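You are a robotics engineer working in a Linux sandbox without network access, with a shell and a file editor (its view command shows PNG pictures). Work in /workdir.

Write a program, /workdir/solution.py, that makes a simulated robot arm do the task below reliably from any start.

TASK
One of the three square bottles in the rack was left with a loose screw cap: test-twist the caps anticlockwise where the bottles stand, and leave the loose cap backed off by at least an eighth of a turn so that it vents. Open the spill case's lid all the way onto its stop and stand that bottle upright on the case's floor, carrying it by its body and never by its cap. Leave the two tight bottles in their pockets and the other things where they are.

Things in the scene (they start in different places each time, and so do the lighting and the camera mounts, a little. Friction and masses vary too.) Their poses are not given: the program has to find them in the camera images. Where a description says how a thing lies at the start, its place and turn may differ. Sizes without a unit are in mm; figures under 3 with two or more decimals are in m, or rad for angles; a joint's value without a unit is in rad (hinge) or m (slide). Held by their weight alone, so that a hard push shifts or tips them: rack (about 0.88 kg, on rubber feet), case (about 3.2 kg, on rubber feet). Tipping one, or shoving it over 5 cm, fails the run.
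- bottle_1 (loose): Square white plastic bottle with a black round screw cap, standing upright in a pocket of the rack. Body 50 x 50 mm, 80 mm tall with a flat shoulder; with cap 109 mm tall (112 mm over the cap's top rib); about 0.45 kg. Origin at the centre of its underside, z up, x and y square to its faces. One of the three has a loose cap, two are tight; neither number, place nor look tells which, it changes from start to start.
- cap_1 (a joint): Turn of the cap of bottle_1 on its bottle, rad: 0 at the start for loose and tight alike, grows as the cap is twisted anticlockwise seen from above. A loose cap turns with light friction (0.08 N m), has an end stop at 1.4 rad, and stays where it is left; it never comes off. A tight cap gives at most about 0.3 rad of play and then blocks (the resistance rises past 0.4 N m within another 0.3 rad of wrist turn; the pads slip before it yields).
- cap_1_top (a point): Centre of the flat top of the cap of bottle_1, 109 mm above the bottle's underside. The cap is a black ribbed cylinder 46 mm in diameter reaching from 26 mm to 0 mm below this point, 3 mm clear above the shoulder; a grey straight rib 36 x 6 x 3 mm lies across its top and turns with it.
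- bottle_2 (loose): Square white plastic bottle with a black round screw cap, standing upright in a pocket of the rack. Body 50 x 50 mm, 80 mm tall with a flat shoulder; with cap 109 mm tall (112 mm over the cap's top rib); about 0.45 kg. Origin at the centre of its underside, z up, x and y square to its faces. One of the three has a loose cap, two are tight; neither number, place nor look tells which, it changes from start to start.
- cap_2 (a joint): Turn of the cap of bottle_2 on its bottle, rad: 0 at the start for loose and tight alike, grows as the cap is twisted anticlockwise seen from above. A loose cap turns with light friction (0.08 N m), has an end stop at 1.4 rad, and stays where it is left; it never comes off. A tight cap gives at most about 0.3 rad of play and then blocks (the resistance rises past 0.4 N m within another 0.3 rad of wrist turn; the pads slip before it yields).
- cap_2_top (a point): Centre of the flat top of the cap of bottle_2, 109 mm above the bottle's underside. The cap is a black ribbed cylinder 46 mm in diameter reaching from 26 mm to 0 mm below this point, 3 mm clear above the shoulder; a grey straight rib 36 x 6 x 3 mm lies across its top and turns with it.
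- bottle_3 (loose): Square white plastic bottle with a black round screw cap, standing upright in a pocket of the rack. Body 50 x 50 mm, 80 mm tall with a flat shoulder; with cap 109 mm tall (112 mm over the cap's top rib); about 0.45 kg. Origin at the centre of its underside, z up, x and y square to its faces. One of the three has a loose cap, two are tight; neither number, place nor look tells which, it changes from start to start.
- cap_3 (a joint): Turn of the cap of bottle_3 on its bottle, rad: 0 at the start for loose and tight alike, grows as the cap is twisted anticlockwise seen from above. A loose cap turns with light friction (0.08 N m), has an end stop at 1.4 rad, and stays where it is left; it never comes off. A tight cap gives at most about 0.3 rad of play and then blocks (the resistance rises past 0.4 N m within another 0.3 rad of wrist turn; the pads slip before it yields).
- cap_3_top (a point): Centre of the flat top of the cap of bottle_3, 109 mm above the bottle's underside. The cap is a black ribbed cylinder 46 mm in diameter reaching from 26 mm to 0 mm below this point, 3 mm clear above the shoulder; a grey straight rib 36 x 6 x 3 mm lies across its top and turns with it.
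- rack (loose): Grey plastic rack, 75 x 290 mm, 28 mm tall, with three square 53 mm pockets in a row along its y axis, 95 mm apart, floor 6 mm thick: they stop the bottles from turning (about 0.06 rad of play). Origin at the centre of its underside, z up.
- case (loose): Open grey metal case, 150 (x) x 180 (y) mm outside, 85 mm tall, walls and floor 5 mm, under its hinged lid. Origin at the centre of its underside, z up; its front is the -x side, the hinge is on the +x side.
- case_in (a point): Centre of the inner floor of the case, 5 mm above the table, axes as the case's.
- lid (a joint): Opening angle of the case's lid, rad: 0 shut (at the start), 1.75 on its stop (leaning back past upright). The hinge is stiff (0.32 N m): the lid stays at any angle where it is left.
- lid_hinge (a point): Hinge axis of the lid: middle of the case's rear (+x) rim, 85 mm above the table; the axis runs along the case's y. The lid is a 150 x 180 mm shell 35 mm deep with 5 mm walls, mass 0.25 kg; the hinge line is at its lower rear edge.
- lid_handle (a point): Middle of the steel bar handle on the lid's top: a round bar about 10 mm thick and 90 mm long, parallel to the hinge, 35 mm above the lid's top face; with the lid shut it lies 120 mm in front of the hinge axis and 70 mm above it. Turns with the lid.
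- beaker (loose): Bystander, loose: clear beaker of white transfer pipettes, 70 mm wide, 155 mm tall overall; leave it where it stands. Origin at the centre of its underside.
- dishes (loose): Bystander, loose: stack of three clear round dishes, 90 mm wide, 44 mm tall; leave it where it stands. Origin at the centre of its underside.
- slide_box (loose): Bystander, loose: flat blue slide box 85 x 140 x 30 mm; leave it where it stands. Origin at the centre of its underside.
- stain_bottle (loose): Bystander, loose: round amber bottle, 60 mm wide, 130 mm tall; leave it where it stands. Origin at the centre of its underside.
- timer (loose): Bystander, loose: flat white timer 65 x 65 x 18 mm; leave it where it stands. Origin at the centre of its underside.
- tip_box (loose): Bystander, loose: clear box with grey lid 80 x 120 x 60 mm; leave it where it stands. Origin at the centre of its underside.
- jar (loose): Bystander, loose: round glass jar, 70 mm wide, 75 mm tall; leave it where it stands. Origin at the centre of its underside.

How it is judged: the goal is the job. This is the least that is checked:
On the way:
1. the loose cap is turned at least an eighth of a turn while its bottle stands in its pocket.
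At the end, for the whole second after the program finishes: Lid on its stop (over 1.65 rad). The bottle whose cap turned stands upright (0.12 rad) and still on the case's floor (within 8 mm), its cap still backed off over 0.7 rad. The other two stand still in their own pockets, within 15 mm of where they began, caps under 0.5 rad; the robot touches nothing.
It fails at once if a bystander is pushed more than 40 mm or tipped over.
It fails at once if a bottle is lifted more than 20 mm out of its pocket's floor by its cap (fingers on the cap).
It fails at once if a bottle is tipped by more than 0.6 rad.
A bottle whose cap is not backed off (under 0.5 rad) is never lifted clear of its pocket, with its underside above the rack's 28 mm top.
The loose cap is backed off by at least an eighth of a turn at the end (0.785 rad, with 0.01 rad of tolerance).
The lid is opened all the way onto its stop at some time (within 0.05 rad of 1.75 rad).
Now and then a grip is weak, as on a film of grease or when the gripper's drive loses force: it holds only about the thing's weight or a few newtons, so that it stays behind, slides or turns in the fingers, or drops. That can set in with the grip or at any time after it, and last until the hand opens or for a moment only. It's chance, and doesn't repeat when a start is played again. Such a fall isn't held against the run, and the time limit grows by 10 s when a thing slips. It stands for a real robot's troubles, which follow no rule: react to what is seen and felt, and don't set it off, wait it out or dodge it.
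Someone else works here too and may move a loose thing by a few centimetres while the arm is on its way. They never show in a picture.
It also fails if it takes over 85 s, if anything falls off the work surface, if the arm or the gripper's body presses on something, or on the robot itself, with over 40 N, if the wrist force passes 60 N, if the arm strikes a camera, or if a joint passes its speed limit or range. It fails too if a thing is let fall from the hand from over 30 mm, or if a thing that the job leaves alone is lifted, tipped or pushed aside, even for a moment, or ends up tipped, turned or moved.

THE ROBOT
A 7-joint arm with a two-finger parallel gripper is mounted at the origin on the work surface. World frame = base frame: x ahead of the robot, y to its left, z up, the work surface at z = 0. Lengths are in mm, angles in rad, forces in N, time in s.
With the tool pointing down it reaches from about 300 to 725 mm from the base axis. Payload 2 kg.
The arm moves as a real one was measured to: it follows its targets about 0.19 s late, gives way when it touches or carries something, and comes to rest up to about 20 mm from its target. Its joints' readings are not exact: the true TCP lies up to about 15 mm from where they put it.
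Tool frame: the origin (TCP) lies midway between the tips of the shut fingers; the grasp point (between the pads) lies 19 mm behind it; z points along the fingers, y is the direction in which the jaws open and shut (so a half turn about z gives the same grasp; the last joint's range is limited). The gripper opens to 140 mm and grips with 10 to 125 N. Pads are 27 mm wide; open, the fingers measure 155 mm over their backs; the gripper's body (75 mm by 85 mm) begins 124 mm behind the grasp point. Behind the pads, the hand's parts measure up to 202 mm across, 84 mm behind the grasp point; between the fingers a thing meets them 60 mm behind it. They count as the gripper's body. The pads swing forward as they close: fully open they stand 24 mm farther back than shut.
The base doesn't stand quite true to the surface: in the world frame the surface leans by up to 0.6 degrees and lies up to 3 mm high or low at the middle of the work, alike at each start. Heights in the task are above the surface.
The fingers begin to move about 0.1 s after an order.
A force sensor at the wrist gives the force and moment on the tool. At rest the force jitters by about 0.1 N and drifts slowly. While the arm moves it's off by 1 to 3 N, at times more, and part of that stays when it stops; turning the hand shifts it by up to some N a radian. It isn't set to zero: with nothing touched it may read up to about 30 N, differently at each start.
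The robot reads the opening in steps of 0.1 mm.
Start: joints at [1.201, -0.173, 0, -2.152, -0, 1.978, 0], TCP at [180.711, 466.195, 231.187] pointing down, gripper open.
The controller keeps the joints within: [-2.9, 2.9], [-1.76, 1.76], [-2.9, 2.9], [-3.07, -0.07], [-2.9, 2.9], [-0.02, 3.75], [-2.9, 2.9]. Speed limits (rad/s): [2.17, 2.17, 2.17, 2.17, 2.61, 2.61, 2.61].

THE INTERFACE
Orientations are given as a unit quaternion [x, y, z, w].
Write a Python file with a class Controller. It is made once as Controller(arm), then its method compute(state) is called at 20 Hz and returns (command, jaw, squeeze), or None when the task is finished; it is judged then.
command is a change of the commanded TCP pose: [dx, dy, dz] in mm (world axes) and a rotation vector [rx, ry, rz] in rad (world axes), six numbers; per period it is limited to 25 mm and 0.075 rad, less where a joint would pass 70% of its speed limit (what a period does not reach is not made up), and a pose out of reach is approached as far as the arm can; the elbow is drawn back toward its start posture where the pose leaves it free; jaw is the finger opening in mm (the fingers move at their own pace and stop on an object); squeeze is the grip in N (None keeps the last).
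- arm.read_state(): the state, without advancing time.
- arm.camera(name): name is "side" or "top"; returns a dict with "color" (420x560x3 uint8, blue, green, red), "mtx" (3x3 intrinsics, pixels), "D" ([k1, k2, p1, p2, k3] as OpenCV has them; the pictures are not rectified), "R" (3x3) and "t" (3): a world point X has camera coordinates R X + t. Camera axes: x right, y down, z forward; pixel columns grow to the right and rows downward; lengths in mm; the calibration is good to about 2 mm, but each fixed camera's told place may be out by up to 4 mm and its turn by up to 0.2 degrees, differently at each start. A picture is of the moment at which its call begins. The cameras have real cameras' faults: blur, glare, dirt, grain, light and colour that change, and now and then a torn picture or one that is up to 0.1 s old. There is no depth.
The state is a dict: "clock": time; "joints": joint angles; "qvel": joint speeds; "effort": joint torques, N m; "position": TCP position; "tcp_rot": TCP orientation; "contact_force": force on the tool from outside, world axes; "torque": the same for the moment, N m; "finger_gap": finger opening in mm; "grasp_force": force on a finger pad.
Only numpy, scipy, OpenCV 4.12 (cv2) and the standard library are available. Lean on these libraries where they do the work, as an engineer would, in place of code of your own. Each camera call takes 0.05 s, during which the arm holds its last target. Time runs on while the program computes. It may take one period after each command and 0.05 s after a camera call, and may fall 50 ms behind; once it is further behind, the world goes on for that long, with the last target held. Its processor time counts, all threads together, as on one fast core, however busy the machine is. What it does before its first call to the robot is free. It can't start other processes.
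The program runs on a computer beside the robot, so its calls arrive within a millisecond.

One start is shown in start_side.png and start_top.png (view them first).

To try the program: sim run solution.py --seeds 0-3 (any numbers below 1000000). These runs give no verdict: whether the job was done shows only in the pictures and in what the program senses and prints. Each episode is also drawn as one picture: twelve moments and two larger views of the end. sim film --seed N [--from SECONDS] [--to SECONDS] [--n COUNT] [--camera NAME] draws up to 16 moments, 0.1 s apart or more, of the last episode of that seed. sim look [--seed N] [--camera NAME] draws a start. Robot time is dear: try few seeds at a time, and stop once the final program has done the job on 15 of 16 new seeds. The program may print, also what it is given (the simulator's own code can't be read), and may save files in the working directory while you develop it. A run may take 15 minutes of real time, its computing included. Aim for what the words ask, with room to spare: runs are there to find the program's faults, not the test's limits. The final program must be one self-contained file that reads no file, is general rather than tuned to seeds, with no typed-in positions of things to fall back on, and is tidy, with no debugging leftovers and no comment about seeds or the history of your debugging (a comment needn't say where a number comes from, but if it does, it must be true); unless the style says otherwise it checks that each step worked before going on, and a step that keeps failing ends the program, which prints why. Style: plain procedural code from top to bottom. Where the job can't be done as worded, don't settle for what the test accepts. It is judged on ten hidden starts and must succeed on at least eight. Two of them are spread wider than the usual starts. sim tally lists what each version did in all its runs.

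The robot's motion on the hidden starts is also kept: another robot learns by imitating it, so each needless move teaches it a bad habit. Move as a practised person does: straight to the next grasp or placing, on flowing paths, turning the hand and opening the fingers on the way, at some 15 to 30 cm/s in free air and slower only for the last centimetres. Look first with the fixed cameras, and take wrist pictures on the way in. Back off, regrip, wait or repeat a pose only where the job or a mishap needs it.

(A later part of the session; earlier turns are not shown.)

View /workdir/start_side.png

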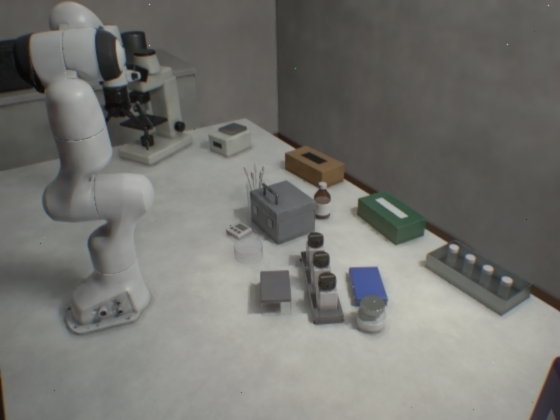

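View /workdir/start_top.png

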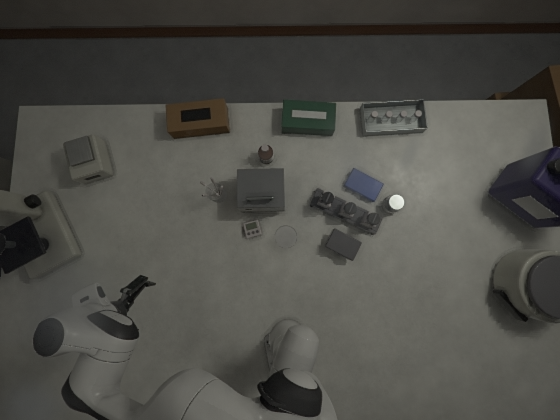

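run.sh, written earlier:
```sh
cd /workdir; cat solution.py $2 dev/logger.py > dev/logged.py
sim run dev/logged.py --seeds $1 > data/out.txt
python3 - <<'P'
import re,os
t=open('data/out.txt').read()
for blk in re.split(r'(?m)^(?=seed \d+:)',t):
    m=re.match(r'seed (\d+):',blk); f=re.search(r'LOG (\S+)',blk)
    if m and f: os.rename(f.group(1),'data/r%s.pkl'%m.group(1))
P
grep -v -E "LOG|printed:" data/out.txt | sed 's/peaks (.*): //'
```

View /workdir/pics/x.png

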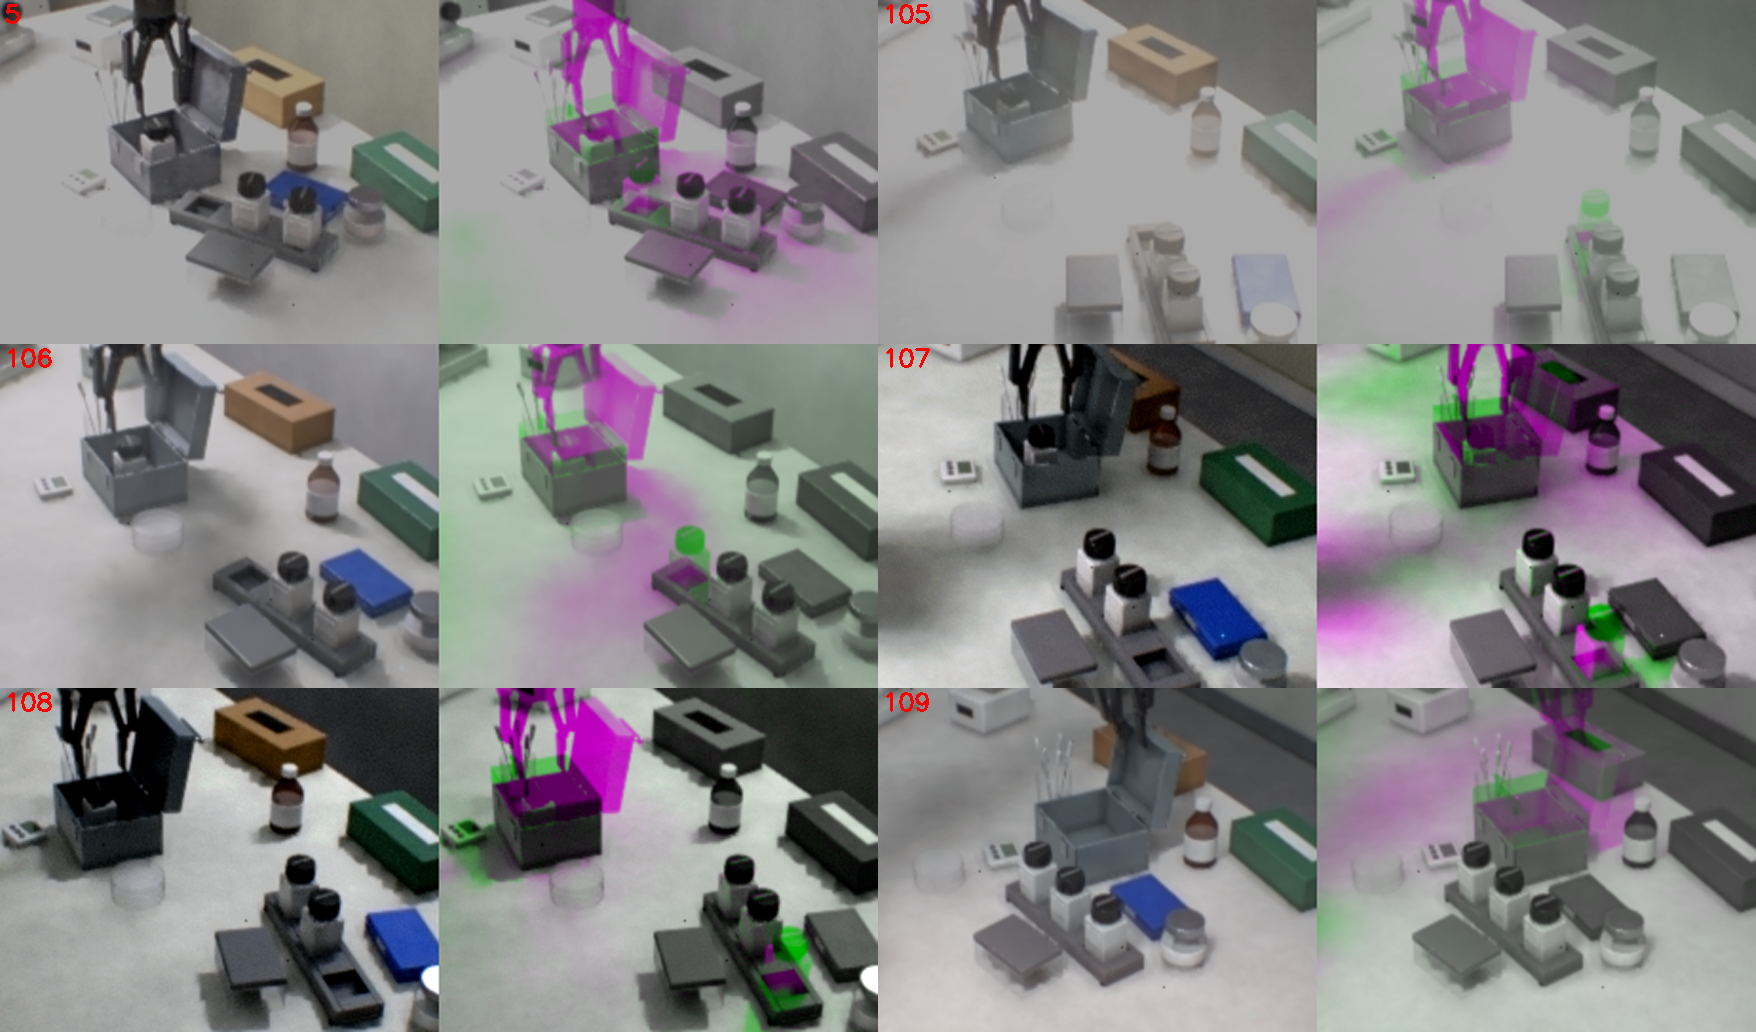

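```bash
cd /workdir; python3 dev/show.py 109 7.9 10.2 3 | cut -c1-170; python3 dev/show.py 5 21.3 22.3 2 | cut -c1-170; python3 - <<'E'
import sys,pickle; sys.path.insert(0,'/workdir')
from solution import *
np.set_printoptions(precision=2,suppress=True,linewidth=200)
for s in (109,107,105,100,1):
  log,pics=pickle.load(open(f'/workdir/data/r{s}.pkl','rb'));cp=log[0]['things']['case'][0]
  for n,st,c in pics[4:-2]:
    l=max((l for l in log if l['st']['clock']<st['clock']-.01),key=lambda l:l['st']['clock'])
    if l['names'][0]=='open_lid' and 'reach' not in l['names']:
        v=make_view([c]);A=np.arange(.9,1.81,.05)
        print(s,'%.1f'%st['clock'],l['offset'],np.array([search(sights_of([moved(LID,turn_y(a),HINGE)],cp,[v],[CASE_BODY]),cp,grid(0,1),[0.])[0] for a in A]))
E
```

```text
7.90 push_li/reach [601.9 130.1 200.8] 1.47 e [-2.1 -1.2 -0.4 -0.0 -0.0 -0.2] F [-3.2  1.7 -7.3] T [-9.6 24.9  0.6] 30 30.0 0.0
8.05 push_li/swing_l [601.7 129.2 198.7] 1.47 e [ 1.1 -0.6  3.3  0.1 -0.3 -0.1] F [-3.8  0.8 -6.6] T [-10.0  26.0   2.1] 30 30.0 0.0
8.20 push_li/swing_l [604.0 128.9 201.2] 1.47 e [11.1 -1.5  6.3  0.1 -0.1  0.1] F [-4.8  1.4 -7.4] T [-10.0  42.8   2.6] 30 30.0 0.0
8.35 push_li/swing_l [617.6 127.1 212.0] 1.46 e [19.9 -2.0  2.4  0.7 -0.1  0.7] F [-2.7  1.9 -7.2] T [-5.5 35.6  0.6] 30 30.0 0.0
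8.50 push_li/swing_l [638.4 124.4 219.7] 1.46 e [25.1 -1.8 -1.8  1.3 -1.2  1.0] F [-5.6  2.6 -5.2] T [  4.1 109.6   0.3] 30 30.0 1.2
8.65 push_li/swing_l [666.2 121.1 222.4] 1.46 e [13.6 -0.2 -4.7  1.4 -1.3  1.3] F [-4.2  1.1 -4.1] T [11.0 66.0  2.0] 30 30.0 0.9
8.80 push_li/swing_l [684.3 117.8 216.7] 1.46 e [ 3.8  2.3  0.2  1.5 -1.1  1.3] F [-3.8  0.9 -6.8] T [-1.8 59.2 -0.1] 30 30.0 0.7
8.95 push_li/swing_l [691.1 116.9 214.4] 1.46 e [ 1.7  2.7  1.9  1.5 -0.9  1.1] F [-4.5  1.5 -5.6] T [-11.3  72.7  -2.7] 30 30.0 0.8
9.10 push_li/swing_l [692.9 116.7 214.3] 1.46 e [ 4.3  2.5  1.3  1.5 -0.9  1.1] F [-4.8  1.5 -7.1] T [-5.4 88.0 -2.1] 30 30.0 0.9
9.25 push_li/swing_l [695.4 116.4 213.9] 1.46 e [ 6.2  2.3  0.7  1.4 -1.0  1.1] F [-5.3  1.4 -6.8] T [-6.0 88.3 -1.6] 30 30.0 0.9
9.40 push_li/swing_l [699.6 116.0 213.2] 1.46 e [ 6.3  2.3  0.4  1.4 -1.0  1.0] F [-4.5  1.6 -6.9] T [-4.0 84.4 -2.4] 30 30.0 0.9
9.55 push_li/wait [701.2 115.8 213.0] 1.46 e [-6.0  0.6 -0.3  0.0 -0.3  0.0] F [-7.5  1.5 -6.0] T [ -6.5 158.7  -5.5] 30 30.0 2.0
9.70 push_li/reach [698.8 115.4 211.7] 1.46 e [-12.9   1.9   2.6  -0.1  -0.4   0.1] F [-3.1  2.3 -5.7] T [-4.9 18.2  1.1] 30 30.0 0.0
9.90 push_li/reach [690.1 114.1 210.7] 1.46 e [-8.1  3.6 20.1  0.0 -0.2  0.3] F [-3.9 -0.2 -9.4] T [-16.8  48.4  -0.0] 30 30.0 0.0
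10.05 push_li/reach [686.0 116.5 232.5] 1.46 e [-7.4  1.8 18.5 -0.1  0.2  0.2] F [-2.7  1.7 -6.3] T [-5.8 24.6  2.7] 30 30.0 0.0
21.33 cap_is_/twist [538.5  37.3  96.3] 2.52 e [ 0.2  0.7 -1.5  0.3 -0.6  5.7] F [ 0.1 -8.8  1.4] T [-71.8  32.6 -11.2] 30 46.9 24.4
21.43 cap_is_/let_go [538.4  37.3  96.3] 2.55 e [ 0.0  0.0  0.0  0.0 -0.0 -1.6] F [ -0.5 -10.3   0.3] T [-74.7  25.7 -87.5] 70 46.9 24.5
21.53 cap_is_/let_go [538.3  37.3  96.2] 2.56 e [ 0.2  0.1  0.1  0.0 -0.0 -2.7] F [-0.3 -9.8 -1.2] T [-55.8  -6.6  -2.1] 70 56.7 0.0
21.63 move_bo/reach [538.3  37.2  96.2] 2.56 e [ 0.5  0.3 -7.9  0.1 -0.1 -9.3] F [  0.1 -10.0  -1.2] T [-56.0  -8.8  -1.8] 70 70.0 0.0
21.78 move_bo/reach [536.8  36.6  94.8] 2.53 e [  2.4   1.1 -16.6   0.1  -0.5 -15.1] F [ 0.4 -9.2  0.7] T [-54.6  -7.0   3.1] 70 70.0 0.0
21.93 move_bo/reach [535.7  35.9  85.3] 2.40 e [  4.1   2.2 -21.4   0.0  -0.9 -16.9] F [-5.1 -6.9 20.2] T [186.4 132.9  18.4] 70 70.1 13.0
22.03 reach/wait [539.9  39.9  85.0] 2.31 e [0.0 0.0 1.0 0.0 0.0 0.0] F [-3.0 -8.3 10.0] T [49.9 64.3 20.1] 70 70.0 4.7
22.13 reach/wait [542.5  43.5  83.2] 2.20 e [-2.6 -3.6  9.0 -0.7  0.8 11.1] F [-3.1 -4.7  9.4] T [81.4 77.7 15.3] 70 70.0 5.3
22.23 reach/wait [541.3  43.8  81.3] 2.18 e [-1.5 -3.9 19.3 -0.6  0.4 13.2] F [-0.3 -8.4 -3.1] T [-57.2  -6.4   3.9] 70 70.0 0.0
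109 6.0 [-4.7  10.1  -6.69] [0.26 0.41 0.61 0.38 0.4  0.4  0.56 0.57 0.3  0.27 0.22 0.18 0.25 0.34 0.4  0.46 0.47 0.35 0.24]
109 9.7 [-4.08  8.84 -8.16] [0.25 0.19 0.23 0.3  0.27 0.3  0.26 0.17 0.18 0.25 0.3  0.46 0.48 0.36 0.29 0.26 0.36 0.45 0.43]
109 12.8 [-3.72  9.17 -7.11] [0.25 0.19 0.23 0.31 0.28 0.3  0.28 0.18 0.17 0.24 0.3  0.44 0.45 0.36 0.28 0.25 0.35 0.45 0.43]
109 15.8 [-3.73  9.15 -7.15] [0.25 0.19 0.23 0.31 0.28 0.3  0.28 0.18 0.17 0.24 0.31 0.45 0.46 0.36 0.29 0.26 0.35 0.45 0.44]
109 18.9 [-3.64  9.16 -7.03] [0.25 0.18 0.23 0.31 0.28 0.3  0.27 0.19 0.18 0.25 0.3  0.44 0.46 0.35 0.28 0.25 0.35 0.44 0.43]
107 5.8 [-11.68   3.53  -6.69] [0.16 0.12 0.31 0.43 0.46 0.64 1.16 0.86 0.41 0.15 0.13 0.27 0.18 0.13 0.2  0.24 0.3  0.31 0.28]
107 9.6 [-11.05   2.74  -7.46] [0.22 0.1  0.12 0.2  0.18 0.22 0.16 0.18 0.21 0.21 0.31 0.55 0.52 0.52 0.49 0.5  0.61 0.54 0.52]
105 5.2 [-11.29  -8.76  -0.75] [0.29 0.44 0.49 0.35 0.42 0.7  1.1  0.85 0.37 0.2  0.23 0.26 0.17 0.14 0.18 0.16 0.16 0.13 0.08]
105 8.9 [-11.53  -8.71  -1.05] [0.22 0.21 0.15 0.16 0.19 0.18 0.14 0.11 0.1  0.16 0.27 0.46 0.56 0.51 0.51 0.61 0.89 0.99 0.73]
100 5.8 [-12.65  -2.6   -7.19] [0.12 0.2  0.54 0.44 0.35 0.42 0.71 1.08 0.71 0.38 0.29 0.23 0.25 0.21 0.23 0.2  0.2  0.23 0.23]
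100 9.4 [-12.86  -2.45  -7.24] [ 0.08  0.09  0.1   0.07  0.1   0.08  0.05 -0.01 -0.05  0.04  0.19  0.29  0.42  0.51  0.56  0.67  0.88  1.02  0.88]
1 6.1 [-18.57  -8.93  -1.03] [0.1  0.15 0.46 0.37 0.32 0.37 0.56 0.88 0.59 0.39 0.28 0.24 0.3  0.26 0.18 0.16 0.18 0.19 0.15]
1 9.7 [-13.55 -12.78  -1.78] [0.13 0.13 0.09 0.13 0.13 0.1  0.03 0.02 0.07 0.17 0.29 0.37 0.33 0.36 0.42 0.55 0.74 0.86 0.81]
```

```bash
cd /workdir; PYTHONPATH=dev python3 - <<'E'
from ed import rep,between
between('def see_lid(','    lids = ','''def see_lid(case, view, least, most):
    """The lid's angle within the given bounds; the case's shape is brought up to date with it."""
    angles = np.arange(min(most, LID_STOP), min(least, LID_STOP) - 0.01, -0.04).clip(0)
''')
between('def pull_lid','# ---------------------------------------------------------------- the caps','''def pull_lid(robot, case, angle):
    """Swing the lid by its handle: onto the stop if that is within reach, else far enough to be pushed.

    Returns the least and the most that the lid's angle can then be, by feel.
    """
    lean = lid_lean(case)
    end, jaw = (1.3, 30) if lean else (LID_STOP, 22)
    tips = on_lid(HANDLE, angle) - (20 - 12 * lean) * turn_y(-lean)[:, 2]
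    felt_stop = False
    if (yield from reach(robot, case, tips, QUARTER, 44, tips[2] + 52, lean=lean)):
        if (yield from grip(robot, BAR_WIDTH, BAR_SQUEEZE, 0)):
            angle, felt_stop = yield from swing_lid(robot, case, HANDLE, angle, end, gripping=True)
        yield from let_go(robot, jaw)
    return (LID_STOP, LID_STOP) if felt_stop else (min(angle, LID_STOP) - 0.04, angle + 0.12)


def push_lid(robot, case, angle):
    """Push the raised lid by its rim onto the stop, with the back of a finger. Returns as pull_lid does."""
    run_up, lean = angle - 0.13, lid_lean(case)
    tips = on_lid(LID_RIM, run_up) - turn_y(-lean) @ [robot.jaw / 2 + 7.5, 0, 21]
    felt_stop = False
    if (yield from reach(robot, case, tips, QUARTER, robot.jaw, OVER_LID_Z + 3 + 20 * lean, lean=lean)):
        _, felt_stop = yield from swing_lid(robot, case, LID_RIM, run_up, LID_STOP, gripping=False)
        stroke(robot, -(16 + 20 * lean) * turn_z(case.pose[2])[:, 0])
        yield from wait(robot, 0.25)
    return LID_STOP if felt_stop else angle - 0.2, LID_STOP


def open_lid(robot, case):
    angle = 0.0
    for _ in range(TRIES + 2):
        least, most = yield from (pull_lid if angle < 0.95 else push_lid)(robot, case, angle)
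        angle = see_lid(case, side_view(robot), least, most)
        if least == LID_STOP:
            print("The lid is on its stop.")
            return
    raise StepFailed("the lid does not open onto its stop")


''')
between("        funnels = [","    def delay_until",'''        gone = np.linalg.norm(points[:, :2] - start[:2], axis=1)
        to_go = np.linalg.norm((points - target) * [1, 1, 0, 0, 0, 30], axis=1)
        funnels = [z + 8 * np.maximum(apart - 2, 0) for z, apart in ((start[2], gone), (target[2], to_go))]
        return np.min([heights - robot.offset[2], *funnels], axis=0)

''')
rep("resistance[0] + 0.55","resistance[0] + 0.65")
rep("CAP_STOP - 0.35, CAP_STOP - 0.05], [0.6, 1.1, 1.1, 0.45]","CAP_STOP - 0.35, CAP_STOP], [0.6, 1.1, 1.1, 0.35]")
rep('''    reach, tone = np.full''','''    depth, tone = np.full''')
rep('''(enter < reach)
        reach[hit], tone[hit] = enter[hit], solid.tone
    return reach, tone''','''(enter < depth)
        depth[hit], tone[hit] = enter[hit], solid.tone
    return depth, tone''')
rep("reach, tone = first_hit","depth, tone = first_hit");rep("(reach[:len","(depth[:len")
rep("def grid(reach, step):\n    ticks = np.arange(-reach, reach +","def grid(span, step):\n    ticks = np.arange(-span, span +")
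rep("def refine(sights, pose, reach):\n    for span, step in ((reach,","def refine(sights, pose, doubt):\n    for span, step in ((doubt,")
rep("(a, d, twist)","(a, d, quarters)");rep("[twist * QUARTER","[quarters * QUARTER")
rep('''        print("The bottle slipped from the fingers.")''','''        if firm:
            print("The bottle slipped from the fingers.")''')
rep("REACH = 715.0\n","REACH = 715.0  # with the hand upright\n")
E
cat > /tmp/sv.py <<'E'
import sys,pickle,glob; sys.path.insert(0,'/workdir')
S={};exec(open('/workdir/solution.py').read().replace("    if score < 0.45:","    SC.append(round(score,2))\n    if score < 0.45:"),S)
out=[]
for f in sorted(glob.glob('/workdir/data/s*.pkl')+glob.glob('/workdir/data/r10?.pkl')):
    d=pickle.load(open(f,'rb'));q=[p[2] for p in d[1][:4]] if '/r' in f else d['top'][2:4]+d['side'][2:4]
    r=S['SimpleNamespace'](arm=S['SimpleNamespace'](camera=lambda n:q.pop(0)));S['SC']=[];c,k=S['survey'](r)
    print(f[14:-4],[float(x) for x in S['SC']],'%.2f %.2f'%(c.score,k.score),c.pose[:2].round(),end=' | ')
E
python3 /tmp/sv.py; echo; bash dev/run.sh 5 /tmp/i2.py; bash dev/run.sh 3,109-113;  python3 dev/check.py 3 109 110 111 112 113
```

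View /workdir/pics/x.png

```text
r100 [1.02, 0.67] 1.09 1.22 [596. 185.] | r101 [1.29, 1.06] 1.46 1.48 [507. 324.] | r102 [0.86, 0.63] 1.02 1.26 [472. 323.] | r103 [1.04, 1.3] 1.37 1.25 [549. 104.] | r104 [1.23, 1.17] 1.31 1.45 [522. 181.] | r105 [0.91, 0.87] 1.02 0.93 [512. 305.] | r106 [1.2, 1.06] 1.41 1.23 [496. 267.] | r107 [0.9, 1.08] 1.43 1.25 [586. 156.] | r108 [1.03, 1.09] 1.35 1.27 [442. 217.] | r109 [0.96, 0.94] 1.02 1.37 [609. 136.] | s0 [1.06, 0.99] 1.46 1.33 [535. 116.] | s1 [0.94, 0.97] 1.18 1.30 [609. 116.] | s10 [1.1, 0.84] 1.41 1.32 [502. 200.] | s11 [1.08, 1.2] 1.34 1.35 [433. 271.] | s12 [1.1, 0.76] 1.22 1.29 [504. 330.] | s13 [1.14, 1.13] 1.51 1.35 [539. 227.] | s14 [0.95, 0.78] 0.74 1.18 [609. 167.] | s15 [1.05, 0.99] 1.20 1.34 [492. 289.] | s16 [1.1, 1.18] 1.45 1.44 [593. 202.] | s17 [1.17, 1.05] 1.42 1.34 [483. 185.] | s18 [1.12, 1.46] 1.50 1.29 [552. 314.] | s19 [1.26, 1.28] 1.50 1.41 [467. 176.] | s2 [1.1, 0.97] 1.31 1.26 [540. 284.] | s20 [1.27, 1.05] 1.42 1.52 [420. 214.] | s21 [0.85, 1.01] 1.31 1.02 [552. 178.] | s22 [1.15, 1.07] 1.36 1.10 [508. 147.] | s23 [0.89, 1.08] 1.38 1.15 [561. 176.] | s3 [0.78, 0.92] 1.23 0.67 [501. 127.] | s4 [1.13, 1.13] 1.43 1.32 [563. 148.] | s5 [1.1, 1.07] 1.20 1.06 [552. 220.] | s6 [1.16, 1.5] 1.54 1.32 [558. 305.] | s7 [1.06, 1.12] 1.31 1.28 [427. 280.] | s8 [1.11, 1.32] 1.41 1.42 [486. 279.] | s9 [0.84, 1.24] 1.49 1.16 [516. 126.] | 
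seed 5: ran (29.25 s, 0.2 s of it while the program computed)
  {'wrist_N': 7.45, 'joint_speed': 0.46}
    The lid is on its stop.
    A cap blocked after 0.31 rad: it is tight.
    A cap blocked after 0.32 rad: it is tight.
    A cap blocked after 1.49 rad: it is loose.
    The vented bottle stands in the case.
1 run
seed 3: ran (23.58 s, 0.23 s of it while the program computed)
  {'wrist_N': 10.37, 'joint_speed': 0.45}
    The lid is on its stop.
    A cap blocked after 0.31 rad: it is tight.
    A cap blocked after 1.49 rad: it is loose.
    The vented bottle stands in the case.
seed 109: ran (25.59 s, 0.19 s of it while the program computed)
  {'wrist_N': 9.15, 'joint_speed': 0.45}
    The lid is on its stop.
    A cap blocked after 0.32 rad: it is tight.
    A cap blocked after 1.49 rad: it is loose.
    The vented bottle stands in the case.
seed 110: ran (30.57 s, 0.17 s of it while the program computed)
  {'wrist_N': 7.26, 'joint_speed': 0.44}
    The lid is on its stop.
    A cap blocked after 0.31 rad: it is tight.
    A cap blocked after 0.31 rad: it is tight.
    A cap blocked after 1.49 rad: it is loose.
    The vented bottle stands in the case.
seed 111: ran (29.58 s, 0.18 s of it while the program computed)
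  {'wrist_N': 7.09, 'joint_speed': 0.43}
    The lid is on its stop.
    A cap blocked after 0.31 rad: it is tight.
    A cap blocked after 0.31 rad: it is tight.
    A cap blocked after 1.49 rad: it is loose.
    The vented bottle stands in the case.
seed 112: ran (22.45 s, 0.25 s of it while the program computed)
  {'wrist_N': 6.95, 'joint_speed': 0.44}
    The lid is on its stop.
    A cap blocked after 1.49 rad: it is loose.
    The vented bottle stands in the case.
seed 113: ran (27.15 s, 0.2 s of it while the program computed)
  {'wrist_N': 6.37, 'joint_speed': 0.44}
    The lid is on its stop.
    A cap blocked after 0.32 rad: it is tight.
    A cap blocked after 1.51 rad: it is loose.
    The vented bottle stands in the case.
6 run
3 lid 1.70 dcase [-3.4 -1.2] drack [0.4 0. ] capside 4.0 case [500.7 126.5  -1.2] rack [ 526.2 -170.4    4.8] q7 -2.40 q4 -1.33 [] 0
109 lid 1.74 dcase [1.2 1.6] drack [0.4 0. ] capside 4.2 case [609.1 136.4  -1. ] rack [463.8 -44.6   1. ] q7 -1.81 q4 -1.48 [] 0
110 lid 1.55 dcase [-0.8  1.8] drack [-0.8 -0.4] capside 4.1 case [582.9 188.8  -0.7] rack [ 559.8 -255.8   -3.5] q7 -1.84 q4 -1.50 [] 0
111 lid 1.76 dcase [0.8 0.8] drack [0. 0.] capside 3.7 case [625.8  92.9  -1.2] rack [ 558.8 -172.4    3.6] q7 -2.38 q4 -1.52 [] 0
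112 lid 1.72 dcase [-0.8  0.8] drack [0.4 0.4] capside 2.7 case [531.7 248.4   0.8] rack [544.6 -48.   -4.2] q7 -1.25 q4 -1.49 [] 0
113 lid 1.73 dcase [-0.4  1. ] drack [0. 0.] capside 5.8 case [557.3 176.    0.5] rack [ 479.  -291.8    2.8] q7 -2.45 q4 -1.48 [] 0
```

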